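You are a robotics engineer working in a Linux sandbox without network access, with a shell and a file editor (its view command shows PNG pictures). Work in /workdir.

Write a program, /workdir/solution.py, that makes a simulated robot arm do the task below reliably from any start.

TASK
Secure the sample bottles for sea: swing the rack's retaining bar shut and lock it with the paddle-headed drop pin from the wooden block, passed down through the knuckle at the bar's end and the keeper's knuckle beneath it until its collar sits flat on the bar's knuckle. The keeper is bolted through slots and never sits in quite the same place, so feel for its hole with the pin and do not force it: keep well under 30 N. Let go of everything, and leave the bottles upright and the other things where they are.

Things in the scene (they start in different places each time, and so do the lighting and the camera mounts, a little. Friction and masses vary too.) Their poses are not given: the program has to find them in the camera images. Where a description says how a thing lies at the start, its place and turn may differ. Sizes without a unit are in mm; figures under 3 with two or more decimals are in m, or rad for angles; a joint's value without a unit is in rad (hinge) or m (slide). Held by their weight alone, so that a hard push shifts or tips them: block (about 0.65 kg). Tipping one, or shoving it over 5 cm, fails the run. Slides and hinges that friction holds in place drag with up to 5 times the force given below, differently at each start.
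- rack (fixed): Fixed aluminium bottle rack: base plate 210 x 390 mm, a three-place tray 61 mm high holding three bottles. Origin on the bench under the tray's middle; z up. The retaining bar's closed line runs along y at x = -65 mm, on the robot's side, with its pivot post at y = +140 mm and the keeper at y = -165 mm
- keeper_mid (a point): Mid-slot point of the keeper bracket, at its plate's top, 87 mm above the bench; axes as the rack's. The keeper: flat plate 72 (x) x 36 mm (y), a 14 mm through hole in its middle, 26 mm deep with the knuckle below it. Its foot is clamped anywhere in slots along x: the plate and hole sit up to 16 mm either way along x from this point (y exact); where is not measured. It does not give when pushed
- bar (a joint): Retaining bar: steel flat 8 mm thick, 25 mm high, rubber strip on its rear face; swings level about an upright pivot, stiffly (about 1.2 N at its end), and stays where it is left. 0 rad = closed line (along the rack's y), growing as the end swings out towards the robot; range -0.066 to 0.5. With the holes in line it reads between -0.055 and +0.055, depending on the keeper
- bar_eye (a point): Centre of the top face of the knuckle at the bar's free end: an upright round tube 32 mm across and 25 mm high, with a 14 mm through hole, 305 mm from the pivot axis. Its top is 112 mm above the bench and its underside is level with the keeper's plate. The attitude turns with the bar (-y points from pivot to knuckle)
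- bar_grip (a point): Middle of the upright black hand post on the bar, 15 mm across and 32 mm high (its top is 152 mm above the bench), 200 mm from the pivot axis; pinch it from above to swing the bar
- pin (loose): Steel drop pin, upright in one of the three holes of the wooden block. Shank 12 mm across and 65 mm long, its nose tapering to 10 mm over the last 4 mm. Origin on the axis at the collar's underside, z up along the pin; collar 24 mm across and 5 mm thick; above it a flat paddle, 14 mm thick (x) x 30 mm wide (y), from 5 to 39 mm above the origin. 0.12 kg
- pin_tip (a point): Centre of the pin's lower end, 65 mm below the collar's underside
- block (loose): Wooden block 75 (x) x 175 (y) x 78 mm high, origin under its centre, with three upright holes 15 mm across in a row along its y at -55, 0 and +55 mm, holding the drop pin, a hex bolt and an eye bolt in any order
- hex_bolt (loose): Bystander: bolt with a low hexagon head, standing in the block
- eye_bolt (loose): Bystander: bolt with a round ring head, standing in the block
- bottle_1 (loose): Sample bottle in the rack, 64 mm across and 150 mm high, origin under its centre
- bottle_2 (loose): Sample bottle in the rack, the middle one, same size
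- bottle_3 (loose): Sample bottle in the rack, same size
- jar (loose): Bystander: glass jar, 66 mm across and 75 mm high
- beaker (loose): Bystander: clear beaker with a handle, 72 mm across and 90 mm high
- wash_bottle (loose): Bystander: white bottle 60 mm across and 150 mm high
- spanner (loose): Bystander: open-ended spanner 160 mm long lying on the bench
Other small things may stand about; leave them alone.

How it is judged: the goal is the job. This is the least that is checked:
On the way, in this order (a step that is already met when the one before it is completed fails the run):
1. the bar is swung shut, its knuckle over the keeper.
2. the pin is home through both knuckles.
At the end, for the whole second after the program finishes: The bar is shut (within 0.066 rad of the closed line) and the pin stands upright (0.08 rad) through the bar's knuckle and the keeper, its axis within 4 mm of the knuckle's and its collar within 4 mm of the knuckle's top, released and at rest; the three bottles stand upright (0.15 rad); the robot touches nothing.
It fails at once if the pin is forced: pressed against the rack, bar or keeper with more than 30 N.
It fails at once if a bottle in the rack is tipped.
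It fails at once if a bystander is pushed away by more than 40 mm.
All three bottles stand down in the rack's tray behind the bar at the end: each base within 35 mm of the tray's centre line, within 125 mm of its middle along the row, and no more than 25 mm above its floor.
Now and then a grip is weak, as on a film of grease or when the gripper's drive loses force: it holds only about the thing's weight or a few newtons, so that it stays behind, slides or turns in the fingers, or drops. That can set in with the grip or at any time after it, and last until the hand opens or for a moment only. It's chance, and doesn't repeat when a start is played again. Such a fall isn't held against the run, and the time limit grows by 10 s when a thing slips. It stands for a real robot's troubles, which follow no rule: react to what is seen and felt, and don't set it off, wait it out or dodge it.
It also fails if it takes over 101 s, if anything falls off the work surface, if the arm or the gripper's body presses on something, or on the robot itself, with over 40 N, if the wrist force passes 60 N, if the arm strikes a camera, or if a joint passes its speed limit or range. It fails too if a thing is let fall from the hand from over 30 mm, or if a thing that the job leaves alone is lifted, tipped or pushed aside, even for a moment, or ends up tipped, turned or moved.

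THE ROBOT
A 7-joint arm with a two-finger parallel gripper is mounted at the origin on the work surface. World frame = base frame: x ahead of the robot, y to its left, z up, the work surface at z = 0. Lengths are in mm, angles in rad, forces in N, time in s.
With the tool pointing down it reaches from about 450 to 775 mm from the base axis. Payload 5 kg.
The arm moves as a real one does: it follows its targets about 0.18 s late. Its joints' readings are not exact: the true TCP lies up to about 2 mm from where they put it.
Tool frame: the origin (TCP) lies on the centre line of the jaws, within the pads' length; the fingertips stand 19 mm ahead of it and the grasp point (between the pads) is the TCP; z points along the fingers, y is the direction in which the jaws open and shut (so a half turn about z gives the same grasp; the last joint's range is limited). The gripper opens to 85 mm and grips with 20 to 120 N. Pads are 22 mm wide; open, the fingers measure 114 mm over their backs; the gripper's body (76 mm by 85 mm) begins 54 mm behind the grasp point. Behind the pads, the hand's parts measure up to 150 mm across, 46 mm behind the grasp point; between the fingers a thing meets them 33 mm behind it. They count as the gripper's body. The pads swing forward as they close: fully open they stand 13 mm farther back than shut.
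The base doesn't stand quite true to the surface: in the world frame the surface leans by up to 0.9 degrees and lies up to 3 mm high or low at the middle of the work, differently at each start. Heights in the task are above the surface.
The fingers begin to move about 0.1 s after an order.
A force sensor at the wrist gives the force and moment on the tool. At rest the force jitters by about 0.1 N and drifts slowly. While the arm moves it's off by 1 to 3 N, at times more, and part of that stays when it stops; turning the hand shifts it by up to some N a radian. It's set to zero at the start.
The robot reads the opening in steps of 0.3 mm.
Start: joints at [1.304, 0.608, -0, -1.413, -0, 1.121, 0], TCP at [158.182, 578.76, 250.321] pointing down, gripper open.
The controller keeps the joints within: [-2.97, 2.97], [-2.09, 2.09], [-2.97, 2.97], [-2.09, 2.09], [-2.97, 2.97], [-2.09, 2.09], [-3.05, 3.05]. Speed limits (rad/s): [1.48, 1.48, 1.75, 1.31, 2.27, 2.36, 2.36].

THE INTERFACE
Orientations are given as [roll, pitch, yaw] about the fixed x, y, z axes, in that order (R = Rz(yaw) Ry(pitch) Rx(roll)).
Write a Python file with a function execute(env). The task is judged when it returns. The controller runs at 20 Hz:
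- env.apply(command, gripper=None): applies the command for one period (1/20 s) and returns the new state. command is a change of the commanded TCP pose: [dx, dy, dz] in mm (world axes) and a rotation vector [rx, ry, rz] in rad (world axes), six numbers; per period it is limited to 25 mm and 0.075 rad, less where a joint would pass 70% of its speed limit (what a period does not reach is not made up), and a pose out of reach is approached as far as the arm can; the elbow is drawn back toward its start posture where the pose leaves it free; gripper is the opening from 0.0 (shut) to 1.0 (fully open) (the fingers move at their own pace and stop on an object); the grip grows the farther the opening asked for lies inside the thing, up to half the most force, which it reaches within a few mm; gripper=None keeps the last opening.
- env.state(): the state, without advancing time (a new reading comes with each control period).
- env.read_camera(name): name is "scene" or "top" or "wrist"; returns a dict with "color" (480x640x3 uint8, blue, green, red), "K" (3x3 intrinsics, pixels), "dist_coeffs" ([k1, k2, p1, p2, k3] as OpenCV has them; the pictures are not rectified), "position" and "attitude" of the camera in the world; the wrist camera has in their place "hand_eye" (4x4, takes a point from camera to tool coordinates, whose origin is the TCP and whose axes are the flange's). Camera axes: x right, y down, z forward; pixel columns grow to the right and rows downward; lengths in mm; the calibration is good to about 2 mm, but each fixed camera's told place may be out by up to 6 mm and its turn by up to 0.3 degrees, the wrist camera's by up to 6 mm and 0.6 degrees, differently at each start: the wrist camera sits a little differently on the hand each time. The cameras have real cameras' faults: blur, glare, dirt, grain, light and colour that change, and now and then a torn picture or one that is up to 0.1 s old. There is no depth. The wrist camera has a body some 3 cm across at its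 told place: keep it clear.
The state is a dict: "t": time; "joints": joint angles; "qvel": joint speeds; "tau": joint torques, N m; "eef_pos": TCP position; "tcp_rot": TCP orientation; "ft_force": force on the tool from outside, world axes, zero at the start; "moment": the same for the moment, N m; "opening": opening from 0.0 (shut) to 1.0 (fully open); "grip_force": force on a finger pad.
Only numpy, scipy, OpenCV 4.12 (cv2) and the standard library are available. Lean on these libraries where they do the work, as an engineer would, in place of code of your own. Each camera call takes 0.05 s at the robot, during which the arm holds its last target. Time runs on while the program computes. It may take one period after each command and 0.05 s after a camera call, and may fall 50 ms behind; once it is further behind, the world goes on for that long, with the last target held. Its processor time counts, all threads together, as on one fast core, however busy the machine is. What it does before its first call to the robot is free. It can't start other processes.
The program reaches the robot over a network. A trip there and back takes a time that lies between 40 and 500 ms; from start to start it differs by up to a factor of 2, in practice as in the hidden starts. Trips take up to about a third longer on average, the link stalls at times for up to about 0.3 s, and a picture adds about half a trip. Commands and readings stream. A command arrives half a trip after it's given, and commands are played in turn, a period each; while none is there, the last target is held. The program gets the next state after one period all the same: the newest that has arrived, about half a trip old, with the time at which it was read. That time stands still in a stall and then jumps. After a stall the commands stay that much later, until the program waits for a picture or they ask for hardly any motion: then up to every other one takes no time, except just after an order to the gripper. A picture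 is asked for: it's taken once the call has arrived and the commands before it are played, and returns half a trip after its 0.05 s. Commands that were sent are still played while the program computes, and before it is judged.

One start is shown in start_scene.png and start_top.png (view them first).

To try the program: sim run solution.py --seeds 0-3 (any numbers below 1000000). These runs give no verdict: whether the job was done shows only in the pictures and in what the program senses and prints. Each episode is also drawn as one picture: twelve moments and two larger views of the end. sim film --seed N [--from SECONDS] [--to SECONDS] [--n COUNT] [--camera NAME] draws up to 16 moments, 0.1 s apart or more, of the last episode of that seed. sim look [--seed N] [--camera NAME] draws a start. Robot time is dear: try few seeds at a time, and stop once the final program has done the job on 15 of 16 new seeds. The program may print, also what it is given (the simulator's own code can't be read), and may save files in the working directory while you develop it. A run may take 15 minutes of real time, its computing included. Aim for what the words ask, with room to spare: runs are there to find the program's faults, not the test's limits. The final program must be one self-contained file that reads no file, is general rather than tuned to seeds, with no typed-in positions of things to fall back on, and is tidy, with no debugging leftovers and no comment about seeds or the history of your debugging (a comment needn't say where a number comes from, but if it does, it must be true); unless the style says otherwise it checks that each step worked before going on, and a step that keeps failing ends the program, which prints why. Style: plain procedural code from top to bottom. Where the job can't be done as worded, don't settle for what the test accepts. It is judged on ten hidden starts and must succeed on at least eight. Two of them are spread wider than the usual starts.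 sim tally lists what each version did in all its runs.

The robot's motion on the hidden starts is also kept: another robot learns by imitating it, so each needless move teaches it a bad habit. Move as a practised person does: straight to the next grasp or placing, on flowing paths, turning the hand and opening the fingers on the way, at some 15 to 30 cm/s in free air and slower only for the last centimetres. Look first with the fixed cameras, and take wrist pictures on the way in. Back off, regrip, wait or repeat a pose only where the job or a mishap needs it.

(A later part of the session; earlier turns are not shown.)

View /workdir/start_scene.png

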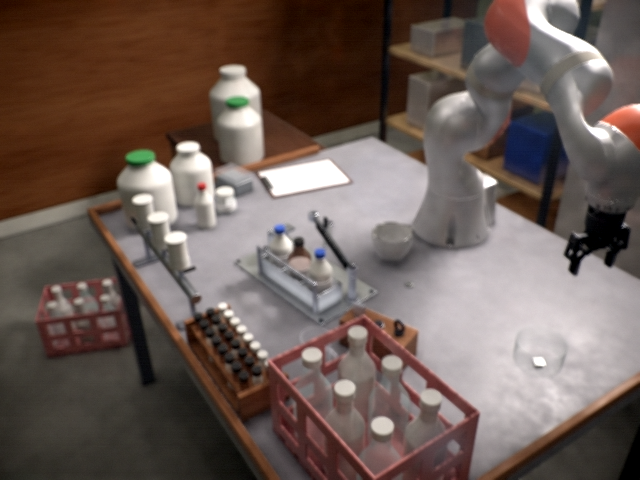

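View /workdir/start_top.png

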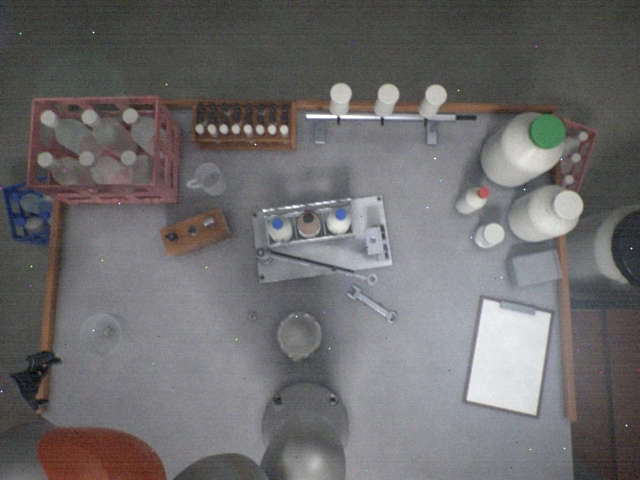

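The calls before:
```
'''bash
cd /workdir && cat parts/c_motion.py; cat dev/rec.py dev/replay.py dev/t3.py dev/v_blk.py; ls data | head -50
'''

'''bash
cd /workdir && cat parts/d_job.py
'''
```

```text
# ------------------------------------------------------------------ motion
# "arm" holds the link, the commanded tool pose, the last state, the wrist
# camera's mount and the times that pictures took to arrive.

def step(arm, target=None, opening=None):
    """Command a tool pose, and a jaw opening in mm, for one period."""
    target = arm["target"] if target is None else target
    turn = Rotation.from_matrix(target[:3, :3] @ arm["target"][:3, :3].T).as_rotvec()
    command = np.r_[target[:3, 3] - arm["target"][:3, 3], turn]
    arm["state"] = arm["env"].apply(command, None if opening is None else opening / FULL_OPENING)
    arm["target"] = target


def hold(arm, seconds, opening=None):
    for _ in range(round(seconds / PERIOD)):
        step(arm, opening=opening)


def tool_pose(arm):
    return pose(arm["state"]["eef_pos"], arm["state"]["tcp_rot"])


def jaw_gap(arm):
    return arm["state"]["opening"] * FULL_OPENING


def wrist_turn(position, yaw):
    """Roughly the last joint's angle for a hand at this place and yaw."""
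    return wrap(np.arctan2(position[1], position[0]) - yaw)


def coordinates(tool):
    """Position and roll, pitch, yaw, unwrapped so that the last joint stays in range."""
    position = tool[:3, 3]
    roll, pitch, yaw = Rotation.from_matrix(tool[:3, :3]).as_euler("xyz")
    azimuth = np.arctan2(position[1], position[0])
    return np.r_[position, roll % (2 * np.pi), pitch, azimuth - wrist_turn(position, yaw)]


def plan(waypoints, speed):
    """Tool poses, one per period, on a smooth curve that rounds off the inner waypoints."""
    control = np.array([coordinates(w) for w in waypoints])
    degree = min(2, len(control) - 1)
    knots = np.r_[np.zeros(degree), np.linspace(0, 1, len(control) - degree + 1), np.ones(degree)]
    curve = BSpline(knots, control, degree)(np.linspace(0, 1, 300))
    moves = np.diff(curve, axis=0) * np.repeat([1, speed / TURN_RATE], 3)
    lengths = np.linalg.norm(moves, axis=1) + 1e-9
    bend = np.linalg.norm(np.gradient(moves[:, :3] / lengths[:, None], axis=0), axis=1) / lengths
    limit = np.minimum(speed ** 2, 2 * ACCELERATION / (bend + 1e-9))
    done = np.cumsum(lengths) - lengths / 2
    ahead = done[:, None] - np.r_[0, done, lengths.sum()]
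    squared = (np.r_[0, limit, 0] + 2 * np.maximum(ACCELERATION * ahead, -BRAKING * ahead)).min(1)
    times = np.r_[0, np.cumsum(lengths / np.sqrt(squared))]
    ticks = np.arange(-1, times[-1] / PERIOD + 2) * PERIOD
    track = np.stack([np.interp(ticks, times, column) for column in curve.T], 1)
    return [pose(q[:3], q[3:]) for q in uniform_filter1d(track, 3, axis=0, mode="nearest")[1:]]


def move(arm, waypoints, speed=SPEED, opening=None, abort=None):
    """Flow through the waypoints to the last one. False if abort() ended the move."""
    for target in plan([arm["target"], *waypoints], speed):
        step(arm, target, opening)
        if abort and abort():
            return False
    return True


def reachable(tool):
    """The pose, raised if need be to where the elbow can fold far enough."""
    lowest = 80 + np.sqrt(max(430 ** 2 - tool[0, 3] ** 2 - tool[1, 3] ** 2, 0))
    return raised(tool, max(lowest - tool[2, 3], 0))


def between(start, end, share):
    q = coordinates(start) + share * (coordinates(end) - coordinates(start))
    return pose(q[:3], q[3:])


def crossing(start, end, height):
    """Waypoints at the given height from start towards end, bowed away from the arm's base."""
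    least = min(470, np.hypot(*start[:2, 3]), np.hypot(*end[:2, 3]))
    waypoints = [between(start, end, share) for share in (0.2, 0.4, 0.6, 0.8)]
    for waypoint in waypoints:
        waypoint[:2, 3] *= max(1, least / np.hypot(*waypoint[:2, 3]))
        waypoint[2, 3] = height
    return [reachable(waypoint) for waypoint in waypoints]


def pushed(arm, limit):
    """A test for the wrist force having changed by more than limit from what it is now."""
    rest = arm["state"]["ft_force"]
    return lambda: np.linalg.norm(arm["state"]["ft_force"] - rest) > limit


def reaction_time(arm):
    """From a touch until the arm can have stopped: a trip over the link and the arm's lag."""
    return 0.6 * np.median(arm["picture_times"]) + 0.17


def look(arm):
    """A wrist picture with the arm at rest."""
    for _ in range(2 * TRIES):
        asked = arm["env"].state()["t"]
        shot = arm["env"].read_camera("wrist")
        arm["state"] = arm["env"].state()
        arm["picture_times"].append(arm["state"]["t"] - asked)
        if np.abs(arm["state"]["qvel"]).max() < 0.04:
            break
    return wrist_view(shot, arm["state"], arm["mount"])


def observe(arm, measure, needed):
    """Measure from a wrist picture, taking another if the fit is poor. None if all are poor."""
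    hold(arm, 0.35)
    for _ in range(TRIES):
        result, share = measure(look(arm))
        if share >= needed:
            break
    # The controller drops what it could not reach, so the target may be out of step.
    arm["state"] = arm["env"].state()
    error = np.linalg.norm(arm["state"]["eef_pos"] - arm["target"][:3, 3])
    if error > (1.0 if np.abs(arm["state"]["qvel"]).max() < 0.01 else 3.0):
        arm["target"] = tool_pose(arm)
    return result if share >= needed else None


def pinch(arm, width):
    """Close the jaws; True if they come to rest on something of about this width."""
    hold(arm, 0.15)
    gaps = []
    for _ in range(50):
        step(arm, opening=0)
        gaps.append(jaw_gap(arm))
        if gaps[-1] < width + 3 and len(gaps) > 2 and np.ptp(gaps[-3:]) < 0.6:
            break
    return abs(gaps[-1] - width) < 3




import pickle as _pk, os as _os
_execute=execute
class _Rec:
    def __init__(s,env): s.env=env;s.log=[];s.shots=[];s.notes=[]
    def state(s): return s.env.state()
    def apply(s,c,gripper=None):
        st=s.env.apply(c,gripper);s.log.append((np.array(c),gripper,st));return st
    def read_camera(s,n):
        c=s.env.read_camera(n);s.shots.append(dict(c,name=n,s=s.env.state(),k=len(s.log)));return c
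def _wrap(name):
    f=globals()[name]
    def g(*a,**k):
        i=len(_R.notes);_R.notes.append(None);t0=_R.env.state()['t'];k0=len(_R.log);n0=len(_R.shots)-1
        keep=[x.copy() if isinstance(x,np.ndarray) else x for x in a[1:]]
        r=f(*a,**k);_R.notes[i]=(name,t0,k0,n0,keep,r)
        x=r
        if isinstance(r,tuple): x=[np.r_[v[:3,3],Rotation.from_matrix(v[:3,:3]).as_euler('xyz')] if getattr(v,'shape',0)==(4,4) else np.round(v,3) if v is not None else v for v in r]
        elif getattr(r,'shape',0)==(4,4): x=np.r_[r[:3,3],Rotation.from_matrix(r[:3,:3]).as_euler('xyz')]
        if not name.startswith('spot_') or name.endswith('loose_pin'): print(f'{t0:5.1f}',name,*(x if isinstance(x,list) else [x]))
        return r
    globals()[name]=g
for _n in [n for n in list(globals()) if n.startswith(('measure_','spot_')) or n in('pinch','let_down')]: _wrap(_n)
def execute(env):
    global _R
    np.set_printoptions(suppress=True,precision=3,linewidth=200)
    _R=_Rec(env)
    try: _execute(_R)
    finally:
        k=len([f for f in _os.listdir('/workdir/data') if f.startswith('r_')])
        _pk.dump((_R.shots,_R.log,[n for n in _R.notes if n]),open(f'/workdir/data/r_{k:03d}.pkl','wb'));print('rec',k)
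import sys,glob,time,pickle
exec(open('solution.py').read())
np.set_printoptions(suppress=True,precision=3,linewidth=200)
def dots(s,v,P,box=(0,0,640,480),f=1.5):
    x,y,w,h=box;im=cv2.resize(s['color'][y:y+h,x:x+w],None,fx=f,fy=f,interpolation=cv2.INTER_CUBIC)
    for u in project(v,P): cv2.circle(im,tuple(np.round((u-[x,y]+.5)*f-.5).astype(int)),1,(0,255,0),-1)
    return im
def load(k):
    S,L,N=pickle.load(open(f'data/r_{k:03d}.pkl','rb'));return S,L,N,measure_mount([s for s in S if s['name']=='wrist'][0])
class E:
    def __init__(s,c): s.c=c
    def read_camera(s,n): return s.c
if __name__=='__main__':
  for k in map(int,sys.argv[1:]):
    S,L,N,m=load(k);rack=spot_rack(top_view(E(S[0])));print('---',k,rack)
    for name,t,k0,i,a,r in N:
        if name in('measure_open_rack','measure_shut_rack','measure_held_pin'):
            v=wrist_view(S[i],S[i]['s'],m);t0=time.process_time()
            if name=='measure_held_pin': g,sh=measure_held_pin(v,a[0]);print('held',g[:3,3],place(g,(0,0,-65)),round(sh,2),round(time.process_time()-t0,2));continue
            if name=='measure_shut_rack': rack[6]=a[0][6]
            rack,sh=globals()[name](v,rack);print(name[8:12],rack,round(sh,2),eye_centre(rack),round((rack[6]-shut_angle(rack))*305,2),round(time.process_time()-t0,2))
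import sys;sys.path.insert(0,'dev')
from replay import *
for k in map(int,sys.argv[1:]):
    S,L,N,m=load(k)
    for name,t,k0,i,a,r in N:
        if name=='measure_block':
            v=wrist_view(S[i],S[i]['s'],m);t0=time.process_time();b,sh=measure_block(v,np.r_[a[0],0,0][:6]);t1=time.process_time()
            R=[measure_standing_pin(v,[leaning_pose(*b)@level_pose(0,y,78-2.3)]) for y in HOLES]
            print(k,b,round(sh,2),'was',r[0][2].round(1),[round(float(x[1]),2) for x in R],round(t1-t0,2))
    for name,t,k0,i,a,r in [n for n in N if n[0]=='measure_shut_rack'][:1]:
        print('   swing: force',S[i]['s']['ft_force']-S[2]['s']['ft_force'],'miss',round((r[0][6]-shut_angle(r[0]))*305,2))
import sys;sys.path.insert(0,'dev')
from replay import *
o=[]
for k in map(int,sys.argv[1:]):
    S,L,N,m=load(k)
    for name,t,k0,i,a,r in [n for n in N if n[0]=='measure_block'][:2]:
            v=wrist_view(S[i],S[i]['s'],m);b,sh=measure_block(v,np.r_[a[0],0,0][:6])
            p,sh2=measure_standing_pin(v,[leaning_pose(*b)@level_pose(0,y,78) for y in HOLES]);print(k,b,sh,sh2,a[0])
            im=dots(S[i],v,np.vstack([place(leaning_pose(*b),np.vstack([BLOCK_SIDES,*BLOCK_ENDS])),place(p,PADDLE_EDGES)[::2]])[:,0],(265,40,160,400),2.4)
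            o.append(im)
o=o+[o[0]*0]*(-len(o)%5);cv2.imwrite('m.png',np.vstack([np.hstack(o[i:i+5]) for i in range(0,len(o),5)]))
cal0.npy
mounts.pkl
p0_0.pkl
p0_1.pkl
p1_0.pkl
p2_0.pkl
p2_1.pkl
r_000.pkl
r_001.pkl
r_002.pkl
r_003.pkl
r_004.pkl
r_005.pkl
r_006.pkl
r_007.pkl
r_008.pkl
r_009.pkl
r_010.pkl
r_011.pkl
r_012.pkl
r_013.pkl
r_014.pkl
r_015.pkl
r_016.pkl
r_017.pkl
r_018.pkl
r_019.pkl
r_020.pkl
r_021.pkl
r_022.pkl
r_023.pkl
r_024.pkl
r_025.pkl
r_026.pkl
r_027.pkl
r_028.pkl
r_029.pkl
r_030.pkl
r_031.pkl
r_032.pkl
top_00.png
top_01.png
top_02.png
top_03.png
top_04.png
top_05.png
top_06.png
top_07.png
top_08.png
top_09.png
```

```text
# ----------------------------------------------------------------- the bar

def survey(env):
    """Rough rack estimate, block pose and the pin's likely hole, from the top camera."""
    for _ in range(2 * TRIES):
        view = top_view(env)
        rack, block = spot_rack(view), spot_block(view)
        if rack is not None and block is not None:
            return rack, block, spot_pin(view, block)
    raise StepFailed("the top camera does not show the " + ("rack" if rack is None else "block"))


def find_mount(env):
    for _ in range(2 * TRIES):
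        mount = measure_mount(env.read_camera("wrist"))
        if mount is not None:
            return mount
    raise StepFailed("the wrist camera does not show the fingers")


def post_grip(rack, angle=None):
    """Hand on the post, jaws across the bar and the camera over its eye."""
    bar = bar_frame(rack, angle)
    return hand_pose(place(bar, (0, -POST_RADIUS - 2, POST_TOP - 6)), yaw_of(bar) - np.pi / 2)


def take_post(arm, rack):
    """Look at the rack on the way in and pinch the post."""
    above = raised(post_grip(rack), 60)
    move(arm, crossing(arm["target"], above, 245) + [above], opening=READY_OPENING)
    for _ in range(TRIES):
        seen = observe(arm, lambda view: measure_open_rack(view, rack), 0.5)
        if seen is None:
            move(arm, [arm["target"] @ level_pose(15, -20, -15)])
            continue
        rack = seen
        grip = post_grip(rack)
        if move(arm, [raised(grip, 48), raised(grip, 30), grip], abort=pushed(arm, 12)) and pinch(arm, POST_WIDTH):
            return rack
        hold(arm, 0.3, READY_OPENING)
        move(arm, [raised(grip, 60)])
    raise StepFailed("could not find and pinch the bar's post")


def swing_shut(arm, rack):
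    """Swing the bar until the picture shows its eye over the keeper's hole, and let go."""
    for _ in range(TRIES + 1):
        goal = shut_angle(rack)
        overshoot = np.sign(goal - rack[6]) * FINGER_GIVE / BAR_LENGTH
        angles = np.linspace(rack[6], goal + overshoot, 2 + int(abs(rack[6] - goal) / 0.05))
        on_post = np.linalg.inv(post_grip(rack)) @ arm["target"]
        if move(arm, [post_grip(rack, angle) @ on_post for angle in angles[1:]], 150, abort=pushed(arm, 25)):
            rack = np.r_[rack[:6], goal, rack[7]]
        else:
            # Straining against the pivot: open the jaws to ease it, and note how far the bar got.
            hold(arm, 0.4, RELEASE_OPENING)
            pinch(arm, POST_WIDTH)
            x, y, _ = place(np.linalg.inv(bar_frame(rack, 0)), arm["target"][:3, 3])
            rack = np.r_[rack[:6], np.arctan2(-x, -y), rack[7]]
        seen = observe(arm, lambda view: measure_shut_rack(view, rack), 0.4)
        if seen is None:
            raise StepFailed("cannot see the bar's eye and the keeper")
        rack = seen
        if abs(rack[6] - shut_angle(rack)) * BAR_LENGTH < 1.25:
            hold(arm, 0.2, RELEASE_OPENING)
            return rack
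    raise StepFailed("the bar's eye does not come over the keeper's hole")


# ----------------------------------------------------------------- the pin
# "grasp" is the pin's pose in the tool frame, its +y towards the camera, and
# "seat" is the pin's pose when it is home. Heights are the tip's above the seat.

def pin_seat(rack):
    seat = rack_frame(rack) @ level_pose(0, 0, 0, np.pi)
    seat[:3, 3] = eye_centre(rack)
    return seat


def holding(seat, grasp, height, aim=(0, 0)):
    """The tool pose that holds the pin upright with its tip at this height."""
    return seat @ level_pose(*aim, height + PIN_LENGTH) @ np.linalg.inv(grasp)


def tip_height(seat, grasp, tool):
    return place(np.linalg.inv(seat) @ tool @ grasp, (0, 0, -PIN_LENGTH))[2]


def pin_lost(arm):
    return jaw_gap(arm) < PADDLE_THICKNESS - 4


def grip_changed(arm, before):
    """A slipping pin shows as a change in the pad force or in the jaws' gap."""
    now = arm["state"]
    return abs(now["grip_force"] - before["grip_force"]) > 8 or abs(now["opening"] - before["opening"]) > 0.005


def hand_is_over(arm, point):
    return np.linalg.norm(arm["state"]["eef_pos"][:2] - point[:2]) < 60


def find_pin_in_block(arm, block, hole):
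    """Go over the likely hole and tell the pin from the bolts. Returns the block and the pin, if seen."""
    def measure(view):
        fitted, share = measure_block(view, block)
        seats = [leaning_pose(*fitted) @ level_pose(0, y, BLOCK[2]) for y in HOLES]
        pin, score = measure_standing_pin(view, seats)
        return (fitted, pin), min(share - 0.15, score)

    position = place(leaning_pose(*block), (0, hole / 2, BLOCK[2] + GRIP_HEIGHT + 85))
    yaw = block[3] - np.pi / 2
    above = hand_pose(position, yaw + np.pi * (abs(wrist_turn(position, yaw)) > 2.5))
    start, route = arm["target"], [above]
    if not hand_is_over(arm, position):
        rise = max(TRAVEL_HEIGHT - start[2, 3], 0)
        route = [raised(start, 0.6 * rise), raised(start, rise), *crossing(start, above, start[2, 3] + rise), above]
    for target in plan([start, *route], SPEED):
        step(arm, target, READY_OPENING if target[2, 3] > TRAVEL_HEIGHT - 25 else None)
    seen = observe(arm, measure, 0.5)
    if seen is None:
        move(arm, [above @ level_pose(-20, 15, -20)])
        seen = observe(arm, measure, 0.42)
    return seen or (block, None)


def take_pin(arm, pin):
    """Pinch the paddle's flat faces from above. Returns the grasp, or None on a miss."""
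    down = hand_pose((0, 0, GRIP_HEIGHT), np.pi / 2)
    options = [pin @ level_pose(0, 0, 0, turn) @ down for turn in (0, np.pi)]
    grip = min((g for g in options if abs(wrist_turn(g[:3, 3], yaw_of(g))) < 2.85),
               key=lambda g: abs(coordinates(g)[5] - coordinates(arm["target"])[5]))
    if move(arm, [raised(grip, 55), raised(grip, 30), grip], abort=pushed(arm, 10)) and pinch(arm, PADDLE_THICKNESS):
        return np.linalg.inv(down) @ level_pose(*GRASP_OFFSET)
    hold(arm, 0.3, READY_OPENING)
    move(arm, [raised(grip, 80)])
    return None


def carry_pin(arm, rack, grasp):
    """Draw the pin up and take it round the post to the eye, stopping if it is lost."""
    start, end = arm["target"], holding(pin_seat(rack), grasp, CARRY_HEIGHT)
    route = []
    if not hand_is_over(arm, eye_centre(rack)):
        route = [start @ level_pose(0, 0, -70), raised(start, 1.1 * max(end[2, 3] - start[2, 3], 125))]
        for share, x, y in ((0.6, -140, 20), (0.9, -130, -110)):
            via = between(start, end, share)
            via[:3, 3] = *place(rack_frame(rack), (x, y, EYE_TOP))[:2], end[2, 3] + 5
            route.append(reachable(via))
    move(arm, route + [end], abort=lambda: pin_lost(arm))


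def aim_at(aims, height):
    """The sideways offset that leads from the upper hole's aim to the lower one's."""
    return aims[0] + np.clip((-6 - height) / 15, 0, 1) * (aims[1] - aims[0])


def let_down(arm, bore, grasp, aims, free):
    """Lower the pin until it is home or slips; if it is stopped first, return the tip's height.

    The arm is stiff and hears of a touch late. So until the readings show the
    tip past one of the levels that it could land on, the command stays within
    LEAD of them. free is the state with the pin hanging free.
    """
    seat, doubt, home = bore["seat"], bore["doubt"], bore["short"] - PIN_LENGTH
    creep = LEAD / reaction_time(arm)
    height = first = tip_height(seat, grasp, arm["target"])
    askew = arm["target"] @ np.linalg.inv(holding(seat, grasp, first, aim_at(aims, first)))
    speed = 0.0
    for _ in range(round(40 / PERIOD)):
        if height < home + 0.05 or grip_changed(arm, free):
            return None
        felt = tip_height(seat, grasp, tool_pose(arm))
        surface = max((level for level in bore["levels"] if felt > level - doubt), default=None)
        if surface is None:
            slow_from, floor, limit = home, home, JAM_FORCE
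        else:
            slow_from = surface + doubt
            floor, limit = min(felt, slow_from) - LEAD, TOUCH_FORCE if felt < slow_from + 1 else JAM_FORCE
        force = arm["state"]["ft_force"] - free["ft_force"]
        if force[2] > limit or np.hypot(*force[:2]) > 1.6 * JAM_FORCE:
            step(arm, holding(seat, grasp, felt + 0.2, aim_at(aims, height)))
            return felt
        speed = min(creep + 5 * max(height - slow_from, 0), 70 if height > 0 else 35, speed + 8)
        height = min(height, max(height - speed * PERIOD, floor))
        target = holding(seat, grasp, height, aim_at(aims, height))
        step(arm, between(askew @ target, target, min((first - height) / 15, 1)))
    raise StepFailed("the arm does not follow the pin down")


def feel_home(arm, bore, grasp):
    """Pass the pin down to its seat, feeling about for a hole that it misses.

    bore gives the "seat", the "levels" of the holes' rims and their "doubt", the
    sideways "offset" of the lowest hole, and how far "short" of the seat to stop.
    Returns True if the pin can be let go, False if it slipped while too high for that.
    """
    seat = bore["seat"]
    around = [(0, 2), (0, -2), (2.5, 0), (-2.5, 0), (0, 4.5), (0, -4.5), (2.5, 3), (-2.5, -3), (2.5, -3), (-2.5, 3),
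              (0, 7), (0, -7)]
    along_slot = [(side * x, 0) for x in range(3, 18, 3) for side in (1, -1)]
    sighted = np.array([(0, 0), bore["offset"]], float)
    aims, slot_aim, jams, free = sighted.copy(), sighted[1], 0, arm["state"]
    ready = holding(seat, grasp, CARRY_HEIGHT)
    if np.linalg.norm(ready[:3, 3] - arm["target"][:3, 3]) > 7:
        move(arm, [ready], 80)
    while True:
        stopped = let_down(arm, bore, grasp, aims, free)
        if stopped is None:
            return tip_height(seat, grasp, arm["target"]) < 24 - PIN_LENGTH
        if stopped < 10 - PIN_LENGTH:
            return True
        level = min(bore["levels"], key=lambda level: abs(level - stopped))
        if level - stopped > bore["doubt"] or level + 8 < stopped < 0:
            # Binding in a bore: give way to the side.
            jams += 1
            if jams > 2 * TRIES:
                raise StepFailed("the pin binds in its hole")
            sideways = (seat[:3, :3].T @ (arm["state"]["ft_force"] - free["ft_force"]))[:2]
            aims[:] = aim_at(aims, stopped) + 0.6 * sideways / max(np.linalg.norm(sideways), 1)
            height = stopped + 0.5
        else:
            # Resting on a known surface, which gives the tip's true height.
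            if not (along_slot if level else around):
                raise StepFailed("the pin does not find " + ("the keeper's hole" if level else "its hole"))
            grasp = grasp @ level_pose(0, 0, level - stopped)
            if level:
                aims[:] = slot_aim + along_slot.pop(0)
            else:
                aims = sighted + around.pop(0)
                slot_aim = aims[1].copy()
            height, bore = level + 0.9, dict(bore, doubt=DEPTH_DOUBT)
        move(arm, [raised(arm["target"], 1.2), holding(seat, grasp, height, aim_at(aims, height))], 20)
        hold(arm, reaction_time(arm) + 0.1)


def insert_pin(arm, rack, taken):
    """Sight the pin and the eye in one picture, so that the camera's errors cancel, and put it home."""
    def measure(view):
        held, pin_share = measure_held_pin(view, grasp)
        mask_held_pin(view, held)
        fitted, share = measure_shut_rack(view, rack)
        return (fitted, held), min(share, pin_share)

    grasp = taken
    for _ in range(TRIES):
        if pin_lost(arm):
            break
        rack, grasp = observe(arm, measure, 0.45) or (rack, grasp)
        if pin_lost(arm):
            break
        seat, tip = pin_seat(rack), (0, 0, -PIN_LENGTH)
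        keeper = place(np.linalg.inv(seat) @ keeper_frame(rack), (0, 0, KEEPER_TOP))[:2]
        doubt = SLIPPED_DOUBT if np.abs(place(grasp, tip) - place(taken, tip)).max() > 2 else DEPTH_DOUBT
        # The collar stops just short of the eye and settles when let go, so it is never pressed.
        bore = {"seat": seat, "levels": (0, KEEPER_TOP - EYE_TOP), "doubt": doubt, "offset": keeper, "short": doubt + 1}
        if feel_home(arm, bore, grasp):
            break
        hold(arm, 0.3)
        move(arm, [holding(seat, grasp, CARRY_HEIGHT)], 80, abort=lambda: pin_lost(arm))
    return rack


def release_and_inspect(arm, rack):
    """Let go and draw back. Returns the rack, and the pin's pose if it stands in the eye."""
    def measure(view):
        fitted, _ = measure_shut_rack(view, rack)
        seats = [pin_seat(fitted) @ level_pose(0, 0, proud) for proud in (0, 10, 20, 30, 40)]
        pin, score = measure_standing_pin(view, seats)
        return (fitted, pin), score

    hold(arm, 0.1)
    hold(arm, 0.2, READY_OPENING)
    move(arm, [pin_seat(rack) @ hand_pose((0, 0, GRIP_HEIGHT + 78), np.pi / 2)])
    return observe(arm, measure, 0.42) or (rack, None)


# ------------------------------------------------------------ a fallen pin

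def ground_height(rack, block, point):
    """Height of the bench, or of the rack's plate, under a point."""
    x, y, _ = place(np.linalg.inv(rack_frame(rack)), (*point[:2], rack[2]))
    on_plate = -140 < x < 70 and -225 < y < 165
    by_rack = place(rack_frame(rack), (x, y, 0))[2]
    by_block = block[2] + by_rack - place(rack_frame(rack), (*place(np.linalg.inv(rack_frame(rack)), block[:3])[:2], 0))[2]
    return (by_rack + by_block) / 2 + 6 * on_plate


def in_the_way(rack, block, points):
    """Which of the points lie inside the rack's fittings, the bottles or the block."""
    boxes = [(rack_frame(rack), (-86, -185, 80), (-36, 165, 122)), (rack_frame(rack), (-86, -72, 80), (-44, -48, 157)),
             (rack_frame(rack), (-88, 118, 0), (-42, 162, 122)), (rack_frame(rack), (-48, -128, 0), (60, 128, 162)),
             (keeper_frame(rack), (-42, -55, 0), (42, 23, 92)),
             (leaning_pose(*block), (-42, -92, 0), (42, 92, 83)), (leaning_pose(*block), (-22, -77, 0), (22, 77, 125))]
    inside = np.zeros(points.shape[:-1], bool)
    for frame, low, high in boxes:
        local = place(np.linalg.inv(frame), points)
        inside |= ((local > low) & (local < high)).all(-1)
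    return inside


def hand_points(opening):
    """Points that fill the fingers, the hand, the camera and the wrist, in the tool frame."""
    half = opening / 2
    parts = [((-11, half, -20), (11, half + 15, 19)), ((-20, 0, -60), (20, half + 38, -25)),
             ((-38, 0, -150), (38, 43, -54)), ((66, 0, -141), (104, 30, -107)), ((-65, 0, -330), (65, 65, -160))]
    points = np.vstack([grid(*np.linspace(low, high, 7).T) for low, high in parts])
    return np.vstack([points, points * [1, -1, 1]])


def arm_can_reach(tool):
    """Whether the elbow and the wrist joints stay in range with the tool at this pose."""
    wrist = place(tool, (0, 0, -280)) - (0, 0, 360)
    distance = np.linalg.norm(wrist)
    if not 425 < distance < 800:
        return False
    forearm = np.arccos(wrist[2] / distance) + np.arccos((400 ** 2 + distance ** 2 - 420 ** 2) / (800 * distance))
    turn = pose(rpy=(0, forearm, np.arctan2(wrist[1], wrist[0]))).T @ tool @ level_pose(0, 0, 0, np.pi)
    _, bend, last = Rotation.from_matrix(turn[:3, :3]).as_euler("ZYZ")
    return 0.2 < bend < 2.0 and abs(last) < 2.85 and abs(wrist_turn(tool[:3, 3], yaw_of(tool))) < 3.0


def find_lying_pin(arm, rack, block):
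    """Search about the place where the pin was lost. Returns [x, y, yaw, paddle width as seen]."""
    def is_open(points):
        return ~in_the_way(rack, block, points + [0, 0, 70])

    def look_over(point, yaw, height, reach, yaws):
        centre = np.r_[point[:2], ground_height(rack, block, point) + 14]
        above = reachable(hand_pose((*centre[:2], height), yaw) @ level_pose(-50, 0, 0))
        move(arm, [raised(arm["target"], max(height - arm["target"][2, 3], 0)), above], opening=FULL_OPENING)
        hold(arm, 0.5)
        return measure_lying_pin(look(arm), centre, reach, yaws, is_open)

    lost_at = arm["state"]["eef_pos"]
    for ahead in (0, 170, -170):
        point = lost_at - ahead * rack_frame(rack)[:3, 1]
        pin, score = look_over(point, rack[3] - np.pi / 2, 270, 200, np.arange(0, np.pi, 0.08))
        if score > 0.33:
            middle = place(level_pose(*pin[:2], 0, pin[2]), (13, 0, 0))
            yaw = pin[2] + np.pi * (abs(wrist_turn(middle, pin[2])) > 2.8)
            pin, score = look_over(middle, yaw, 200, 110, pin[2] + span(0.24, 0.02))
            if score > 0.48:
                return pin
    raise StepFailed("the pin has fallen and cannot be seen")


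def take_lying_pin(arm, rack, block, lying):
    """Pinch the paddle with the hand leaning over its end. Returns the grasp, or None on a miss."""
    x, y, yaw, width = lying
    opening = width + 16
    pin = pose((x, y, 0), (np.pi / 2, 0, yaw - np.pi / 2))
    ground = ground_height(rack, block, place(pin, (0, 0, 22)))
    pin[2, 3] = ground + (12 if width == PADDLE_WIDTH else 15)
    for lean in (0.8, 0.7, 0.6):
        grip = pose(place(pin, (0, 0, 30)), (np.pi, -lean, yaw))
        grip[2, 3] = ground + 4.5 + 19 * np.cos(lean) + 11 * np.sin(lean)
        route = [raised(grip @ level_pose(0, 0, -70), 70), grip @ level_pose(0, 0, -70), grip @ level_pose(0, 0, -30), grip]
        if all(arm_can_reach(tool) and not in_the_way(rack, block, place(tool, hand_points(opening))).any()
               for tool in route):
            break
    else:
        raise StepFailed("the pin has fallen where the hand cannot get at it")
    route.insert(0, raised(route[0], max(TRAVEL_HEIGHT - route[0][2, 3], 0)))
    move(arm, route[:-1], opening=opening)
    hold(arm, 0.3)
    if move(arm, [grip], 40, abort=pushed(arm, 6)) and pinch(arm, width):
        return np.linalg.inv(grip) @ pin
    hold(arm, 0.3, opening)
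    move(arm, route[-2::-1])
    return None


def stand_pin_in_block(arm, rack, block, hole):
    """Pick up the fallen pin and stand it in its hole again, to be taken from there as before."""
    grasp = take_lying_pin(arm, rack, block, find_lying_pin(arm, rack, block))
    if grasp is None:
        return
    # The hand leans away from the rack, along the arm's swing.
    seat = leaning_pose(*block) @ level_pose(0, hole, BLOCK[2])
    seat = seat @ level_pose(0, 0, 0, np.arctan2(seat[1, 3], seat[0, 3]) - yaw_of(seat))
    start, end = arm["target"], holding(seat, grasp, CARRY_HEIGHT)
    drawn = start @ level_pose(0, 0, -50)
    route = [raised(start, 15), drawn, raised(drawn, 280 - drawn[2, 3]), raised(end, 70), end]
    if not move(arm, route, 200, abort=lambda: pin_lost(arm)):
        return
    grasp = observe(arm, lambda view: measure_slanting_pin(view, grasp), 0.4)
    if grasp is None:
        raise StepFailed("cannot see how the fallen pin sits in the fingers")
    # Stopping well short keeps the leaning hand above the bolts.
    bore = {"seat": seat, "levels": (0,), "doubt": SLIPPED_DOUBT, "offset": (0, 0), "short": 18}
    if not feel_home(arm, bore, grasp) and not pin_lost(arm):
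        raise StepFailed("the fallen pin slipped again over the block")
    hold(arm, 0.4, jaw_gap(arm) + 16)
    drawn = arm["target"] @ level_pose(0, 0, -50)
    move(arm, [drawn, raised(drawn, TRAVEL_HEIGHT + 10 - drawn[2, 3])])


# ----------------------------------------------------------------- the job

def lock_bar(arm, rack, block, hole):
    """Fetch the pin and put it home, going back for it if it slips from the fingers."""
    pin, fallen = None, False
    for attempt in range(2 * TRIES):
        if pin is None:
            if fallen:
                stand_pin_in_block(arm, rack, block, hole)
            block, pin = find_pin_in_block(arm, block, hole)
            if pin is None:
                if attempt == 0:
                    raise StepFailed("cannot see the pin in the block")
                fallen = True
                continue
            hole = min(HOLES, key=lambda y: np.linalg.norm(place(leaning_pose(*block), (0, y, BLOCK[2])) - pin[:3, 3]))
        grasp = take_pin(arm, pin)
        if grasp is not None:
            carry_pin(arm, rack, grasp)
            rack = insert_pin(arm, rack, grasp)
            if pin_lost(arm):
                print("The pin slipped from the fingers.")
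        if hand_is_over(arm, eye_centre(rack)):
            rack, pin = release_and_inspect(arm, rack)
            if pin is not None and pin[2, 3] - eye_centre(rack)[2] < 4:
                return
            fallen = pin is None
        else:
            pin, fallen = None, not hand_is_over(arm, pin[:3, 3])
    raise StepFailed("the pin is still not home after several tries")


def execute(env):
    state = env.state()
    arm = {"env": env, "state": state, "target": pose(state["eef_pos"], state["tcp_rot"]), "picture_times": []}
    try:
        rack, block, hole = survey(env)
        arm["mount"] = find_mount(env)
        rack = take_post(arm, rack)
        rack = swing_shut(arm, rack)
        bench = place(rack_frame(rack), place(np.linalg.inv(rack_frame(rack)), block[:3]) * [1, 1, 0])
        lock_bar(arm, rack, np.r_[bench, block[3], rack[4:6]], hole)
        print("The bar is shut and the pin is home.")
    except StepFailed as reason:
        print(f"Stopped: {reason}.")
```

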